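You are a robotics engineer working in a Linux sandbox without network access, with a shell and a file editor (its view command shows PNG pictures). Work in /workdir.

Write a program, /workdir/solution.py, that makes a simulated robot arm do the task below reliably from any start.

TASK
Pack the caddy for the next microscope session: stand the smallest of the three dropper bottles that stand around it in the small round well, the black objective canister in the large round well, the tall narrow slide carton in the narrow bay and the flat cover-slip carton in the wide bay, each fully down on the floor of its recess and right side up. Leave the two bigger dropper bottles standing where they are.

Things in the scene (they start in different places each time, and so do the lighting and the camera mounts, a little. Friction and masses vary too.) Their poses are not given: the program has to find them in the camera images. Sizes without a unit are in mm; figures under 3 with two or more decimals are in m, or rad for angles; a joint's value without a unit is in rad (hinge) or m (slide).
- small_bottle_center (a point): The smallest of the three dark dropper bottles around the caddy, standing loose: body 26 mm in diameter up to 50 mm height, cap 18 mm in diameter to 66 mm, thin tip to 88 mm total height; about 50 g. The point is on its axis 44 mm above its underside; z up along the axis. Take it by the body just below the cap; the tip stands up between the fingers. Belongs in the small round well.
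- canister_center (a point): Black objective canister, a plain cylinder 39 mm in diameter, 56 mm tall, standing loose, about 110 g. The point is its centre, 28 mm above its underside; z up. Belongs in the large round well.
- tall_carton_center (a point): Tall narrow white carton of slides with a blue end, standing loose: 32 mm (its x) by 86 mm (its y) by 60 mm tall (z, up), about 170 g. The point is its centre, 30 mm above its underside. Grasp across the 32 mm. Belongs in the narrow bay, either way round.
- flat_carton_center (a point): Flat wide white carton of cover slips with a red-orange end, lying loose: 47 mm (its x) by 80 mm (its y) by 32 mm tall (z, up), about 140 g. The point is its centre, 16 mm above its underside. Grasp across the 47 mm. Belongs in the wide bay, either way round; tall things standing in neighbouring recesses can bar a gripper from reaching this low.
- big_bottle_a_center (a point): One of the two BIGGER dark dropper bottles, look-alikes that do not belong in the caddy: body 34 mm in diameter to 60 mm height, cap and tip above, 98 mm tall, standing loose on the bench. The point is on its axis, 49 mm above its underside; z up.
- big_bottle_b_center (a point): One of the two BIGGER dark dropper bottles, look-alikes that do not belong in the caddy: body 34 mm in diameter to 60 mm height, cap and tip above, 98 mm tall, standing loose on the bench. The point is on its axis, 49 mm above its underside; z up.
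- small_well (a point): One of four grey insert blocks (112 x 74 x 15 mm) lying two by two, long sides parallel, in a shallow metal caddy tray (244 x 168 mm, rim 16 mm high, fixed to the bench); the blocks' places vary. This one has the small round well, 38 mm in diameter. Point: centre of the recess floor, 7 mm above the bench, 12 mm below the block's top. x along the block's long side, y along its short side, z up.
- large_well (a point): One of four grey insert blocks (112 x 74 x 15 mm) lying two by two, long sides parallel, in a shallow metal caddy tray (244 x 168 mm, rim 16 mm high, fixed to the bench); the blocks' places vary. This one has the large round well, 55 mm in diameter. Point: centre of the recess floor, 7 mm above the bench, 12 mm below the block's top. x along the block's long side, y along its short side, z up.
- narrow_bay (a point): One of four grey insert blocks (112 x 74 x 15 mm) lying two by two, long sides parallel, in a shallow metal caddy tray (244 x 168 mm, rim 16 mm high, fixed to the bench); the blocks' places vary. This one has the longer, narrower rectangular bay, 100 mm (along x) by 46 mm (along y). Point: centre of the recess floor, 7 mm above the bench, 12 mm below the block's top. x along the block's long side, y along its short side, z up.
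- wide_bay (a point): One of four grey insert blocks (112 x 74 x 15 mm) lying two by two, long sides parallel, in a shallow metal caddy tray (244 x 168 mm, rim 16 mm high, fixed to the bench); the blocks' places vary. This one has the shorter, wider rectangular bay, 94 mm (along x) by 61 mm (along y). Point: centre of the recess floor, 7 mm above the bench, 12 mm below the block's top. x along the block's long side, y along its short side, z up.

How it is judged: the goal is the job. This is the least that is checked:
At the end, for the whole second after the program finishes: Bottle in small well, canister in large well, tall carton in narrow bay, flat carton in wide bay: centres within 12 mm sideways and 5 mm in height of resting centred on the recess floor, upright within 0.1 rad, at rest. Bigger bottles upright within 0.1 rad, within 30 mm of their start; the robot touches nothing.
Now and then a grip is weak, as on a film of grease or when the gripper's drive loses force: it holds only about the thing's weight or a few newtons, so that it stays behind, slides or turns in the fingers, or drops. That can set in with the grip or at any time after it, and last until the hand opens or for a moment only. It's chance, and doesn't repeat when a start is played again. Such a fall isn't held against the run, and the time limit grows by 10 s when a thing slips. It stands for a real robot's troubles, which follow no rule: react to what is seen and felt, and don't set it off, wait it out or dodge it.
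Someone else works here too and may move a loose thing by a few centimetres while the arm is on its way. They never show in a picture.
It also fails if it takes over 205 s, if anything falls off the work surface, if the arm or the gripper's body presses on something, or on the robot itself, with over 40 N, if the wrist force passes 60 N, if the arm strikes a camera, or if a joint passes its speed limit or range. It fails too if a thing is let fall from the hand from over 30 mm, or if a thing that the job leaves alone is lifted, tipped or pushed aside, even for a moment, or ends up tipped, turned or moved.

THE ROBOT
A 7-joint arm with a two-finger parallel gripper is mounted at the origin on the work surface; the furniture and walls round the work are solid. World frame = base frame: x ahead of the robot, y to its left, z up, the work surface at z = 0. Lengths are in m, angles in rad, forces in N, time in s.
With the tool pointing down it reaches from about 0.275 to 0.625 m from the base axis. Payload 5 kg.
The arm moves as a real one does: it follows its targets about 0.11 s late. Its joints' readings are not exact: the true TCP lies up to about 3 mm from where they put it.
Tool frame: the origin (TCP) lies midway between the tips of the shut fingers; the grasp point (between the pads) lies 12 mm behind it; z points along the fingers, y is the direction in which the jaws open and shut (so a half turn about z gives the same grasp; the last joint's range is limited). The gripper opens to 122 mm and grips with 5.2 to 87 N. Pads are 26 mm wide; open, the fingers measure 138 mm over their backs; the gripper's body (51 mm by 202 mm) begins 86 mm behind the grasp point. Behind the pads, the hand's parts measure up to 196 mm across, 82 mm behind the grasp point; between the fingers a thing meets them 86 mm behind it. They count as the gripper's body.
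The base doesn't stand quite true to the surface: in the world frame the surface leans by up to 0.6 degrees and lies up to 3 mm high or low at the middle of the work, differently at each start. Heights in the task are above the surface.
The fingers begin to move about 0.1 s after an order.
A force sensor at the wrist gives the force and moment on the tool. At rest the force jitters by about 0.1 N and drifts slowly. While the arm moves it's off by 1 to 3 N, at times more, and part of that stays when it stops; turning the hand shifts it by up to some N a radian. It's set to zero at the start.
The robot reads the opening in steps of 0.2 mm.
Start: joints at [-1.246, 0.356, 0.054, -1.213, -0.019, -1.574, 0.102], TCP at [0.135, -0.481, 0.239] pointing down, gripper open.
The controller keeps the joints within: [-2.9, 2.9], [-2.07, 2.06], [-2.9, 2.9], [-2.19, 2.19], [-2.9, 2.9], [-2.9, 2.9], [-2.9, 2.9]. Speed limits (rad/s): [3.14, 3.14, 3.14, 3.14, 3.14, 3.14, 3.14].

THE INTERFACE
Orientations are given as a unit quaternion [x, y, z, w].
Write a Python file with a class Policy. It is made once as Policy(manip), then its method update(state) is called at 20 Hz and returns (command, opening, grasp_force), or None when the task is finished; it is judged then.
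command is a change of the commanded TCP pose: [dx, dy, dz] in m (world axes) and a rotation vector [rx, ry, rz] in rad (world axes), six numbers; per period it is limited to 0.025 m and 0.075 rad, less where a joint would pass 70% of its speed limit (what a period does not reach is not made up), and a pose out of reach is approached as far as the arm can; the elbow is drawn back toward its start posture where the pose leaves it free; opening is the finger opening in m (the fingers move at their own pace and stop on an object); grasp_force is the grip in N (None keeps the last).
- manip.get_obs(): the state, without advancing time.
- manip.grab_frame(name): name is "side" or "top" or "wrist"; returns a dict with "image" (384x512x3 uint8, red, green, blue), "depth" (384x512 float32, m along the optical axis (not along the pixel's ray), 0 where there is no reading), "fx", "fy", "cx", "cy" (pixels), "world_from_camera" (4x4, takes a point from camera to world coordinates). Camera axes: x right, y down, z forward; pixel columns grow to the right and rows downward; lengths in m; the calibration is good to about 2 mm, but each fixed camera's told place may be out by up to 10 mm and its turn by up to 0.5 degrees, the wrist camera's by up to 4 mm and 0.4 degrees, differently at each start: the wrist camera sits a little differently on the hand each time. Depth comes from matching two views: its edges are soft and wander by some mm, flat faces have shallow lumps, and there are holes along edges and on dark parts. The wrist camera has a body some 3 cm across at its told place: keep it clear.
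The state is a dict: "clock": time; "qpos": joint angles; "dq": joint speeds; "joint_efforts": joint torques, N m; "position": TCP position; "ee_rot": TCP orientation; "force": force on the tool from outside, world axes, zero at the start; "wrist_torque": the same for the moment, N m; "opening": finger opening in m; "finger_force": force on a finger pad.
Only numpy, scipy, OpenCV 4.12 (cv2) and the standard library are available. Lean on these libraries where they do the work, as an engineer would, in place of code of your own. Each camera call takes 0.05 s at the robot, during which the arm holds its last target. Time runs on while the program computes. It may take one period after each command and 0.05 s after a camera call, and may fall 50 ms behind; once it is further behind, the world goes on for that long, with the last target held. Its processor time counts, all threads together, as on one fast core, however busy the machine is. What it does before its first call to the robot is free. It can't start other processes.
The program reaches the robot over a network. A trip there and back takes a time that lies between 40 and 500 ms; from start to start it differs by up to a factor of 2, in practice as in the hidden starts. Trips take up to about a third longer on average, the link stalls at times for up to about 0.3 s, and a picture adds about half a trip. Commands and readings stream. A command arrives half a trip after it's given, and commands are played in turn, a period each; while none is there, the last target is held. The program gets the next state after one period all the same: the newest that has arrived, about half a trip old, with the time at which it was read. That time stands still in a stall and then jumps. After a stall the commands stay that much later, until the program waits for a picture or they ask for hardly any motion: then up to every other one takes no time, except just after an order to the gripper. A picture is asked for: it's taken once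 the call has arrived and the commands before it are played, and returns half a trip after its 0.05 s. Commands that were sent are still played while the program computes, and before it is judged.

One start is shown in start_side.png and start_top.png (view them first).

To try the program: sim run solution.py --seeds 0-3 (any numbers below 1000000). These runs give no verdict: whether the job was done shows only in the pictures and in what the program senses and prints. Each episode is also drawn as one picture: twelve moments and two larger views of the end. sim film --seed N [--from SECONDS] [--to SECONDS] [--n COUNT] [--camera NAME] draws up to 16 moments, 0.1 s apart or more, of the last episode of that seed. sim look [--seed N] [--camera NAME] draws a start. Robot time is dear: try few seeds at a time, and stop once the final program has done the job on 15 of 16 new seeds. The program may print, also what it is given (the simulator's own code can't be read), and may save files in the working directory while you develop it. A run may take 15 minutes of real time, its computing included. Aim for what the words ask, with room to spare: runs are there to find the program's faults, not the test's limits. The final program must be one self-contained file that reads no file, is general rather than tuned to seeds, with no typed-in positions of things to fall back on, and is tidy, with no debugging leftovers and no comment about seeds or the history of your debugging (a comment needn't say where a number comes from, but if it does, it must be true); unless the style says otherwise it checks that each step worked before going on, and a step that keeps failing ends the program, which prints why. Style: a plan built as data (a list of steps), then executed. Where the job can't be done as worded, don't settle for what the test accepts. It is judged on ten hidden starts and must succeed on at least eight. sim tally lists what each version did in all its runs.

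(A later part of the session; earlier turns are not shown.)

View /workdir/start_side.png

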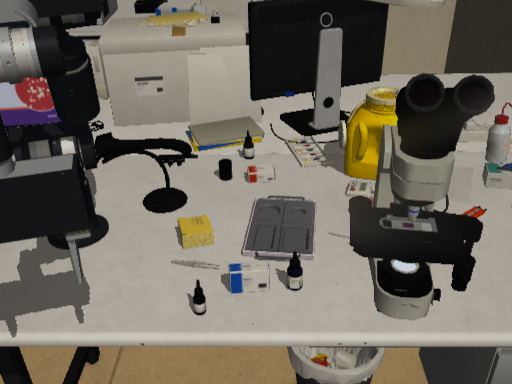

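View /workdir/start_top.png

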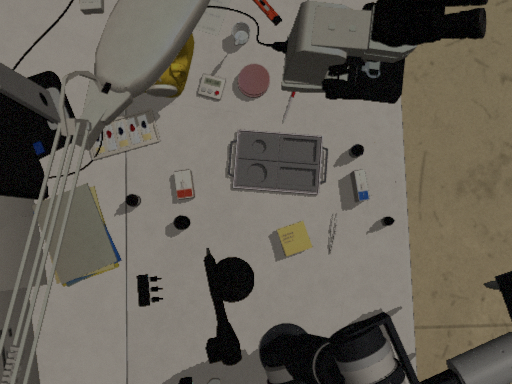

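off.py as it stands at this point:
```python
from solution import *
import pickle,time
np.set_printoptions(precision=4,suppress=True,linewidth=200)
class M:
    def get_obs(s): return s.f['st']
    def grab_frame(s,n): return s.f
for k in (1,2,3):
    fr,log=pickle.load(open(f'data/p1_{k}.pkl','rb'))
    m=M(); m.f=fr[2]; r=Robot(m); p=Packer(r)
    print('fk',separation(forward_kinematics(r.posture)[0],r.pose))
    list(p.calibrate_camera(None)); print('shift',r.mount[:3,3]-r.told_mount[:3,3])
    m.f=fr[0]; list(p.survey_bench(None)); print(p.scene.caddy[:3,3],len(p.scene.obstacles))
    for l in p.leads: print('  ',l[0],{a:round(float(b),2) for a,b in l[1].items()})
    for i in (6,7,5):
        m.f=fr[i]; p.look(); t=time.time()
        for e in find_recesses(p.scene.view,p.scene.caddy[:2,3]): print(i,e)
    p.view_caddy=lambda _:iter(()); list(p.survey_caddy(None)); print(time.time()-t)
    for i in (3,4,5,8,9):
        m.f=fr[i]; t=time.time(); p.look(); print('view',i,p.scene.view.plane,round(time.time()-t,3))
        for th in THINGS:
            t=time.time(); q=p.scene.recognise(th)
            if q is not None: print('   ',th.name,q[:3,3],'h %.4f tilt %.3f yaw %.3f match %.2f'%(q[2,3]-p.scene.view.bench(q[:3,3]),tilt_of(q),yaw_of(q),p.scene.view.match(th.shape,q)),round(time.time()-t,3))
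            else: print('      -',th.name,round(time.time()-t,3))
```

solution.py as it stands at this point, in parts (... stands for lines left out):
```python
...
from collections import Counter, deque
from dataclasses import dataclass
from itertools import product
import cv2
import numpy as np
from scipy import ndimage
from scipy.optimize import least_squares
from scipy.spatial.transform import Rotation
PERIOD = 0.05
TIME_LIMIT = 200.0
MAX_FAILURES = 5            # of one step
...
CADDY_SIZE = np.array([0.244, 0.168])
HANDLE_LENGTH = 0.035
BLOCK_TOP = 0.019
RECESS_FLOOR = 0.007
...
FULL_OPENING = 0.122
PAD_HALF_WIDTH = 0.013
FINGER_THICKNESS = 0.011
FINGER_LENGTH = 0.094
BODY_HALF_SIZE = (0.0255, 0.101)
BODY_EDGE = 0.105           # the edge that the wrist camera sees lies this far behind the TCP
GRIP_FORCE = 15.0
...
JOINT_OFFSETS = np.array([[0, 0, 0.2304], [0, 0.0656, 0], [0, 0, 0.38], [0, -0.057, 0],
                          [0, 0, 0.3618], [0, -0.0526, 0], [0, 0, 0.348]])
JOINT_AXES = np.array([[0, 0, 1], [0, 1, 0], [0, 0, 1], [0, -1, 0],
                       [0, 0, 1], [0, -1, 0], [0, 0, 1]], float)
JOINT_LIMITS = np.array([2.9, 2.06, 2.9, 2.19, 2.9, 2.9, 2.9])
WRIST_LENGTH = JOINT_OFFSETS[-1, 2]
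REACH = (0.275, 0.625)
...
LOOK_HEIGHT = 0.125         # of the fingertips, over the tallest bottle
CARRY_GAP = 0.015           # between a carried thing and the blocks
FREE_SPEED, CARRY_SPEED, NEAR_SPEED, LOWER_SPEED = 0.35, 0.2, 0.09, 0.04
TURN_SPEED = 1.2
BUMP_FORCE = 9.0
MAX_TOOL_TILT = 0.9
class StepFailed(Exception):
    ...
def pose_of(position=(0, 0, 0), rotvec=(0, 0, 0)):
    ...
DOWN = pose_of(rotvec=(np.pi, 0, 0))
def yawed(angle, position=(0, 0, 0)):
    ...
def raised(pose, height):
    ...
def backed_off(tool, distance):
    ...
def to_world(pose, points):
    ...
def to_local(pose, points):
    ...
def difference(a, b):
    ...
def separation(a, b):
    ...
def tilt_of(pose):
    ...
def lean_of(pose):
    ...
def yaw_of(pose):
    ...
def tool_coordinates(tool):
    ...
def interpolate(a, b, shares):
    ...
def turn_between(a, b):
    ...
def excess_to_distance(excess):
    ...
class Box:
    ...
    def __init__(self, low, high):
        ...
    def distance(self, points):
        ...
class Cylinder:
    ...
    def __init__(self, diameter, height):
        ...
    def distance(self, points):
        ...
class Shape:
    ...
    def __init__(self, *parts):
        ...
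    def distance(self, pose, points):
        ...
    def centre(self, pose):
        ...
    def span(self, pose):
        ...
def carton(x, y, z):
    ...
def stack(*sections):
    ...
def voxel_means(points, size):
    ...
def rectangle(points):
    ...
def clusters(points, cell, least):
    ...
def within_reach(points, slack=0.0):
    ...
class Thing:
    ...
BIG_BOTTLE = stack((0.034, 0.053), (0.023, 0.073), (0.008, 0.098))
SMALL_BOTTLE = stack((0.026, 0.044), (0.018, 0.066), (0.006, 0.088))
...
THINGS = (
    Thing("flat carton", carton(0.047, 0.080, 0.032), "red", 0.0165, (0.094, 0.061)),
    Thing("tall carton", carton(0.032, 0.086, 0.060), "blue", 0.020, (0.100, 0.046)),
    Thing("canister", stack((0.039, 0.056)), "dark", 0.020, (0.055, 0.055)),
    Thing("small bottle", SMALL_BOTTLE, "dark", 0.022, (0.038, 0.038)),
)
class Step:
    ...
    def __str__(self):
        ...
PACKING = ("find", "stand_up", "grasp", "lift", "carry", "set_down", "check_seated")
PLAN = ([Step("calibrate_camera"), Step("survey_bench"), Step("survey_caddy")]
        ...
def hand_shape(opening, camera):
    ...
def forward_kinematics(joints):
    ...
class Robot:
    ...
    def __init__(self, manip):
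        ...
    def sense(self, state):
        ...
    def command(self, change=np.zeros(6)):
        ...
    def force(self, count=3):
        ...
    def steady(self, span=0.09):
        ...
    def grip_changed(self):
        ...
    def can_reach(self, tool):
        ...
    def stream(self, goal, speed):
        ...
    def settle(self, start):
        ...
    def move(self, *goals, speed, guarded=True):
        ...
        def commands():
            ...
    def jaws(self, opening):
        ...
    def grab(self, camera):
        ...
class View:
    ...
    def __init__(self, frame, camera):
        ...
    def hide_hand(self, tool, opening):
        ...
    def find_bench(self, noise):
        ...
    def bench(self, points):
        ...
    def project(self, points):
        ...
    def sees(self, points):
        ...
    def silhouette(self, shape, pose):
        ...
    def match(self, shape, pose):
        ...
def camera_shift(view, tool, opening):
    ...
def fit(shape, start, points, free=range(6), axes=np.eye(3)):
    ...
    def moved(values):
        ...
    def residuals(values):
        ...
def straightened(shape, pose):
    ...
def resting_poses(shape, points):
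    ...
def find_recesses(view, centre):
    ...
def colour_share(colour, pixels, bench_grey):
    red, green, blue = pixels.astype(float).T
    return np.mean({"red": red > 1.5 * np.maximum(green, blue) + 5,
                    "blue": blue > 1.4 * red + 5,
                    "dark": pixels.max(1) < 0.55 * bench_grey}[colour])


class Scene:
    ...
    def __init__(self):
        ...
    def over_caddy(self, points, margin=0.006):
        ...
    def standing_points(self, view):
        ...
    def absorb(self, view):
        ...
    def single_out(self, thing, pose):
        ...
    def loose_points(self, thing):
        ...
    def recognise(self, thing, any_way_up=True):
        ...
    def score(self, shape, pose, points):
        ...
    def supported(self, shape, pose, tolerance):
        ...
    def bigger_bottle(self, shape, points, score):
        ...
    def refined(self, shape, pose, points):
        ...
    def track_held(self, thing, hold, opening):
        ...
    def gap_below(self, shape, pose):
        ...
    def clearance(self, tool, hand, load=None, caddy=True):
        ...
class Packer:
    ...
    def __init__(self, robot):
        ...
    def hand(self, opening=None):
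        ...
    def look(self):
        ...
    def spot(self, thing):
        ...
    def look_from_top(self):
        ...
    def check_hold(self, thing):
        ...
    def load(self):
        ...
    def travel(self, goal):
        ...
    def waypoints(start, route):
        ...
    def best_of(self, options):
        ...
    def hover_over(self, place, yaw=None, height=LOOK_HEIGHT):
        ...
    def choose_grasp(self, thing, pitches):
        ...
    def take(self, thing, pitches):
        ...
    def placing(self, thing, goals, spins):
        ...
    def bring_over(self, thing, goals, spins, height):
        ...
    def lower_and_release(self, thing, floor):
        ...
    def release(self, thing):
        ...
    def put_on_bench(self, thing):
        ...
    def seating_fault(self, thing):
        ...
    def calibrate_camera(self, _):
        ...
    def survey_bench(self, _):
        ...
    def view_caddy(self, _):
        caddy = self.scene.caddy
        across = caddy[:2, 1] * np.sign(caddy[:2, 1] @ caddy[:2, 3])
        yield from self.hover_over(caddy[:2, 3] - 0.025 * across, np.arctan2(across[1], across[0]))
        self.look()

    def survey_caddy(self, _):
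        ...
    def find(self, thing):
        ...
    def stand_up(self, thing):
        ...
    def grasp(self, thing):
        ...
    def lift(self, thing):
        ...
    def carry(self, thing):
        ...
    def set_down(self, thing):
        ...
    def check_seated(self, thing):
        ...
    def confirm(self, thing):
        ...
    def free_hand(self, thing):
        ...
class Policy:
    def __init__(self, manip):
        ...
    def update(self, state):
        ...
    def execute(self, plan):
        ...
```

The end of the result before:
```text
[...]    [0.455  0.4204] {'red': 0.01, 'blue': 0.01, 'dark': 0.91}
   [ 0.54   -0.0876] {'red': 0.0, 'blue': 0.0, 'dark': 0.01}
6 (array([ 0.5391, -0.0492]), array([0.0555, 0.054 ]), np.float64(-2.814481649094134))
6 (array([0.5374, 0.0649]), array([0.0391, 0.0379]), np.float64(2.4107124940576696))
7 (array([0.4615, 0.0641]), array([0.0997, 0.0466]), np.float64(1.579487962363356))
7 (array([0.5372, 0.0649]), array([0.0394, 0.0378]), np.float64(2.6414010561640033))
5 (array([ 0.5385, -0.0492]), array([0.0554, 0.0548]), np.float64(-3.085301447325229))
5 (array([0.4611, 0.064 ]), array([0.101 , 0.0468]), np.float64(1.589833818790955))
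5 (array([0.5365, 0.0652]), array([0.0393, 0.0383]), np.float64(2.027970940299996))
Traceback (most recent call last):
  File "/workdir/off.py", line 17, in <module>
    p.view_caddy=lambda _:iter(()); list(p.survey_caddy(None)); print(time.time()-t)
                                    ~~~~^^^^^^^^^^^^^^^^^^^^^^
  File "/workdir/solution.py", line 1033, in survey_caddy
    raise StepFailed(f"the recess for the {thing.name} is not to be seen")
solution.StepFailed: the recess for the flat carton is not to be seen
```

```bash
cd /workdir; python3 - <<'E'
s=open('solution.py').read()
s=s.replace('caddy[:2, 3] - 0.025 * across','caddy[:2, 3] - 0.055 * across')
s=s.replace('np.maximum(green, blue) + 5','np.maximum(green, blue) + 12').replace('1.4 * red + 5','1.4 * red + 15')
open('solution.py','w').write(s)
E
sed -i 's/for k in (1,2,3)/for k in (2,3)/; s/p.view_caddy=lambda _:iter(()); list(p.survey_caddy(None)); print(time.time()-t)/p.view_caddy=lambda _:iter(())\n    try: list(p.survey_caddy(None)); print(time.time()-t)\n    except StepFailed as e: print(e)/' off.py; sed -i 's/for k in (2,3)/for k in (1,2,3)/' off.py;  OMP_NUM_THREADS=1 python3 off.py; wc -l solution.py
```

```text
fk [0.0001 0.    ]
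shift [0.    0.    0.001]
[0.5008 0.0039 0.    ] 4176
   [0.2153 0.1487] {'red': 0.0, 'blue': 0.0, 'dark': 1.0}
   [ 0.3062 -0.038 ] {'red': 0.0, 'blue': 0.0, 'dark': 0.0}
   [ 0.3406 -0.2857] {'red': 0.0, 'blue': 0.0, 'dark': 0.89}
   [0.3648 0.2609] {'red': 0.0, 'blue': 0.0, 'dark': 0.95}
   [ 0.4392 -0.2291] {'red': 0.0, 'blue': 0.19, 'dark': 0.15}
   [0.4597 0.25  ] {'red': 0.21, 'blue': 0.0, 'dark': 0.03}
   [0.4359 0.0446] {'red': 0.0, 'blue': 0.0, 'dark': 0.0}
   [0.455  0.4204] {'red': 0.0, 'blue': 0.0, 'dark': 0.91}
   [ 0.54   -0.0876] {'red': 0.0, 'blue': 0.0, 'dark': 0.01}
6 (array([ 0.5391, -0.0492]), array([0.0555, 0.054 ]), np.float64(-2.814481649094134))
6 (array([0.5374, 0.0649]), array([0.0391, 0.0379]), np.float64(2.4107124940576696))
7 (array([0.4615, 0.0641]), array([0.0997, 0.0466]), np.float64(1.579487962363356))
7 (array([0.5372, 0.0649]), array([0.0394, 0.0378]), np.float64(2.6414010561640033))
5 (array([ 0.5385, -0.0492]), array([0.0554, 0.0548]), np.float64(-3.085301447325229))
5 (array([0.4611, 0.064 ]), array([0.101 , 0.0468]), np.float64(1.589833818790955))
5 (array([0.5365, 0.0652]), array([0.0393, 0.0383]), np.float64(2.027970940299996))
the recess for the flat carton is not to be seen
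view 3 [ 0.0033  0.0115 -0.0038] 0.011
      - flat carton 0.093
    tall carton [ 0.4339 -0.2158 -0.0053] h -0.0005 tilt 0.000 yaw 1.677 match 0.95 0.021
      - canister 0.065
    small bottle [ 0.5307 -0.1923 -0.0073] h -0.0030 tilt 0.000 yaw 0.000 match 0.97 0.067
view 4 [ 0.0027  0.0105 -0.0036] 0.012
      - flat carton 0.098
    tall carton [ 0.4335 -0.2195 -0.005 ] h -0.0003 tilt 0.000 yaw 1.782 match 0.92 0.032
      - canister 0.074
    small bottle [ 0.5305 -0.1926 -0.0072] h -0.0031 tilt 0.000 yaw 0.000 match 0.99 0.038
view 5 [ 0.0016  0.0068 -0.0045] 0.012
    flat carton [ 0.4536  0.2556 -0.0009] h 0.0010 tilt 0.000 yaw 1.678 match 0.97 0.038
    tall carton [0.4531 0.2319 0.015 ] h 0.0171 tilt 1.567 yaw 1.677 match 0.75 0.034
      - canister 0.025
      - small bottle 0.133
view 8 [ 0.0031  0.002  -0.0054] 0.012
    flat carton [ 0.4565  0.2521 -0.0022] h 0.0012 tilt 0.000 yaw 1.699 match 0.98 0.04
    tall carton [0.4505 0.2264 0.0136] h 0.0171 tilt 1.566 yaw 1.409 match 0.88 0.092
    canister [ 0.3621  0.2674 -0.0036] h 0.0001 tilt 0.000 yaw 0.000 match 1.00 0.018
      - small bottle 0.106
view 9 [ 0.0028  0.0021 -0.0053] 0.012
    flat carton [ 0.4558  0.2558 -0.0022] h 0.0012 tilt 0.000 yaw 1.679 match 0.97 0.032
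    tall carton [0.4625 0.2329 0.0137] h 0.0172 tilt 1.567 yaw 1.678 match 0.88 0.07
    canister [ 0.3618  0.2671 -0.0035] h 0.0002 tilt 0.000 yaw 0.000 match 1.00 0.017
      - small bottle 0.09
fk [0.0001 0.    ]
shift [0.0016 0.003  0.    ]
[0.5136 0.0597 0.    ] 3721
   [-0.1096  0.2379] {'red': 0.0, 'blue': 0.0, 'dark': 0.0}
   [0.1733 0.4052] {'red': 0.0, 'blue': 0.0, 'dark': 0.96}
   [0.2106 0.1615] {'red': 0.0, 'blue': 0.0, 'dark': 0.99}
   [ 0.2997 -0.0185] {'red': 0.0, 'blue': 0.0, 'dark': 0.0}
   [ 0.3352 -0.2749] {'red': 0.0, 'blue': 0.0, 'dark': 0.96}
   [0.3491 0.2769] {'red': 0.0, 'blue': 0.0, 'dark': 0.86}
   [ 0.4415 -0.1985] {'red': 0.0, 'blue': 0.17, 'dark': 0.27}
   [0.4537 0.2698] {'red': 0.23, 'blue': 0.0, 'dark': 0.0}
   [0.445  0.4173] {'red': 0.0, 'blue': 0.0, 'dark': 0.93}
   [ 0.452  -0.0104] {'red': 0.0, 'blue': 0.0, 'dark': 0.07}
   [0.4724 0.1537] {'red': 0.0, 'blue': 0.0, 'dark': 0.31}
   [ 0.5439 -0.1924] {'red': 0.0, 'blue': 0.0, 'dark': 0.93}
6 (array([ 0.5621, -0.0159]), array([0.0383, 0.0375]), np.float64(2.7310617461830216))
6 (array([0.5483, 0.0969]), array([0.0559, 0.0548]), np.float64(2.409862164385276))
7 (array([ 0.5629, -0.016 ]), array([0.039 , 0.0379]), np.float64(-2.466909429656602))
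7 (array([0.4736, 0.0879]), array([0.0946, 0.0615]), np.float64(1.6956980344900479))
7 (array([0.5482, 0.0969]), array([0.0562, 0.0555]), np.float64(2.3433318696121654))
5 (array([ 0.4866, -0.0249]), array([0.1009, 0.0473]), np.float64(1.6910061871672204))
5 (array([ 0.5618, -0.0155]), array([0.0393, 0.0383]), np.float64(2.530006386015624))
5 (array([0.4726, 0.0878]), array([0.0948, 0.0624]), np.float64(1.6869714819215984))
5 (array([0.5477, 0.097 ]), array([0.0562, 0.0551]), np.float64(2.8277570176872993))
0.07598018646240234
view 3 [-0.0147  0.0067  0.0073] 0.011
      - flat carton 0.104
    tall carton [ 0.4433 -0.214  -0.0012] h -0.0005 tilt 0.000 yaw 1.745 match 0.92 0.017
    canister [ 0.5468 -0.2013 -0.0021] h -0.0000 tilt 0.000 yaw 0.000 match 1.00 0.033
      - small bottle 0.081
view 4 [-0.0154  0.0055  0.0075] 0.01
      - flat carton 0.1
    tall carton [ 0.4411 -0.2136 -0.0011] h -0.0006 tilt 0.000 yaw 1.689 match 0.91 0.031
    canister [ 0.5461 -0.2027 -0.0021] h -0.0000 tilt 0.000 yaw 0.000 match 1.00 0.036
      - small bottle 0.033
view 5 [-0.0166  0.0019  0.007 ] 0.012
    flat carton [0.4579 0.2562 0.0009] h 0.0010 tilt 0.000 yaw -1.570 match 0.97 0.032
    tall carton [0.4545 0.2327 0.0169] h 0.0171 tilt 1.568 yaw 1.585 match 0.75 0.026
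      - canister 0.024
      - small bottle 0.14
view 8 [-0.0152 -0.0029  0.0065] 0.012
    flat carton [ 0.4582  0.2549 -0.    ] h 0.0012 tilt 0.000 yaw -1.637 match 0.97 0.034
    tall carton [ 0.2749 -0.0173  0.0471] h 0.0447 tilt 1.491 yaw 1.856 match 0.97 0.022
      - canister 0.045
    small bottle [ 0.3563  0.2654 -0.0032] h -0.0034 tilt 0.000 yaw 0.000 match 0.99 0.037
view 9 [-0.0151 -0.0028  0.0064] 0.012
    flat carton [ 0.4609  0.2536 -0.    ] h 0.0012 tilt 0.000 yaw 1.527 match 0.95 0.033
    tall carton [0.4626 0.2187 0.016 ] h 0.0172 tilt 1.571 yaw 1.772 match 0.86 0.036
    canister [ 0.3349 -0.0016  0.0256] h 0.0242 tilt 1.654 yaw -2.848 match 0.82 0.027
    small bottle [ 0.3561  0.2652 -0.0026] h -0.0029 tilt 0.000 yaw 0.000 match 0.97 0.034
fk [0.0001 0.    ]
shift [ 0.0032 -0.0005 -0.001 ]
[0.5101 0.0156 0.    ] 4214
   [0.1632 0.3927] {'red': 0.0, 'blue': 0.0, 'dark': 1.0}
   [0.224  0.1405] {'red': 0.0, 'blue': 0.0, 'dark': 1.0}
   [0.2094 0.3921] {'red': 0.0, 'blue': 0.0, 'dark': 1.0}
   [ 0.3148 -0.0268] {'red': 0.0, 'blue': 0.0, 'dark': 0.0}
   [ 0.3326 -0.2813] {'red': 0.0, 'blue': 0.0, 'dark': 0.78}
   [0.3729 0.2774] {'red': 0.0, 'blue': 0.0, 'dark': 0.83}
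   [ 0.4548 -0.2218] {'red': 0.23, 'blue': 0.0, 'dark': 0.0}
   [0.4662 0.2787] {'red': 0.0, 'blue': 0.15, 'dark': 0.17}
   [0.467  0.4216] {'red': 0.0, 'blue': 0.0, 'dark': 0.92}
   [ 0.557  -0.2038] {'red': 0.0, 'blue': 0.0, 'dark': 1.0}
6 (array([ 0.5368, -0.0523]), array([0.0941, 0.0618]), np.float64(1.4385095681544928))
6 (array([0.5527, 0.0604]), array([0.0553, 0.0547]), np.float64(0.8092378246152929))
7 (array([0.4783, 0.0721]), array([0.1   , 0.0465]), np.float64(1.448630744289983))
7 (array([0.5532, 0.0617]), array([0.0559, 0.0548]), np.float64(1.6936482556692691))
5 (array([ 0.5366, -0.0519]), array([0.0945, 0.062 ]), np.float64(1.4432871147671085))
5 (array([ 0.4619, -0.0416]), array([0.0391, 0.038 ]), np.float64(2.9169648080560924))
5 (array([0.4772, 0.0709]), array([0.0996, 0.0468]), np.float64(1.4360240898977414))
5 (array([0.5524, 0.0603]), array([0.0564, 0.0552]), np.float64(2.712237154024776))
0.07617616653442383
view 3 [-0.0027  0.0095 -0.    ] 0.01
    flat carton [ 0.4469 -0.2228 -0.0023] h 0.0010 tilt 0.000 yaw 1.667 match 0.96 0.019
    tall carton [ 0.4392 -0.2525  0.0136] h 0.0172 tilt 1.569 yaw 1.331 match 0.86 0.061
    canister [ 0.3342 -0.2801 -0.0037] h -0.0001 tilt 0.000 yaw 0.000 match 0.99 0.034
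      - small bottle 0.111
view 4 [-0.0036  0.0087  0.0003] 0.011
    flat carton [ 0.4414 -0.2243 -0.0022] h 0.0010 tilt 0.000 yaw 1.598 match 0.93 0.031
    tall carton [ 0.4391 -0.2608  0.0131] h 0.0166 tilt 1.552 yaw 1.600 match 0.80 0.078
    canister [ 0.334  -0.2795 -0.0033] h 0.0000 tilt 0.000 yaw 0.000 match 0.99 0.017
    small bottle [ 0.5705 -0.2169 -0.0066] h -0.0030 tilt 0.000 yaw 0.000 match 0.98 0.033
view 5 [-0.0046  0.0048  0.0007] 0.012
      - flat carton 0.043
    tall carton [ 0.4537  0.2713 -0.0008] h -0.0007 tilt 0.000 yaw 1.724 match 0.97 0.016
      - canister 0.038
    small bottle [ 0.3951 -0.2186  0.0147] h 0.0168 tilt 1.656 yaw 0.212 match 0.80 0.055
view 8 [-0.0035  0.0002  0.0013] 0.011
      - flat carton 0.054
    tall carton [ 0.4524  0.2686 -0.0006] h -0.0005 tilt 0.000 yaw 1.811 match 0.96 0.018
    canister [ 0.3342 -0.0024  0.0211] h 0.0209 tilt 1.634 yaw -2.861 match 0.83 0.042
      - small bottle 0.156
view 9 [-0.0034  0.0003  0.0013] 0.012
    flat carton [0.2902 0.0044 0.0282] h 0.0279 tilt 1.551 yaw 1.911 match 0.99 0.022
    tall carton [ 0.4541  0.2712 -0.0006] h -0.0005 tilt 0.000 yaw 1.715 match 0.95 0.02
    canister [ 0.3338 -0.0024  0.0257] h 0.0255 tilt 1.713 yaw -2.868 match 0.86 0.029
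      - small bottle 0.137
1156 solution.py
```

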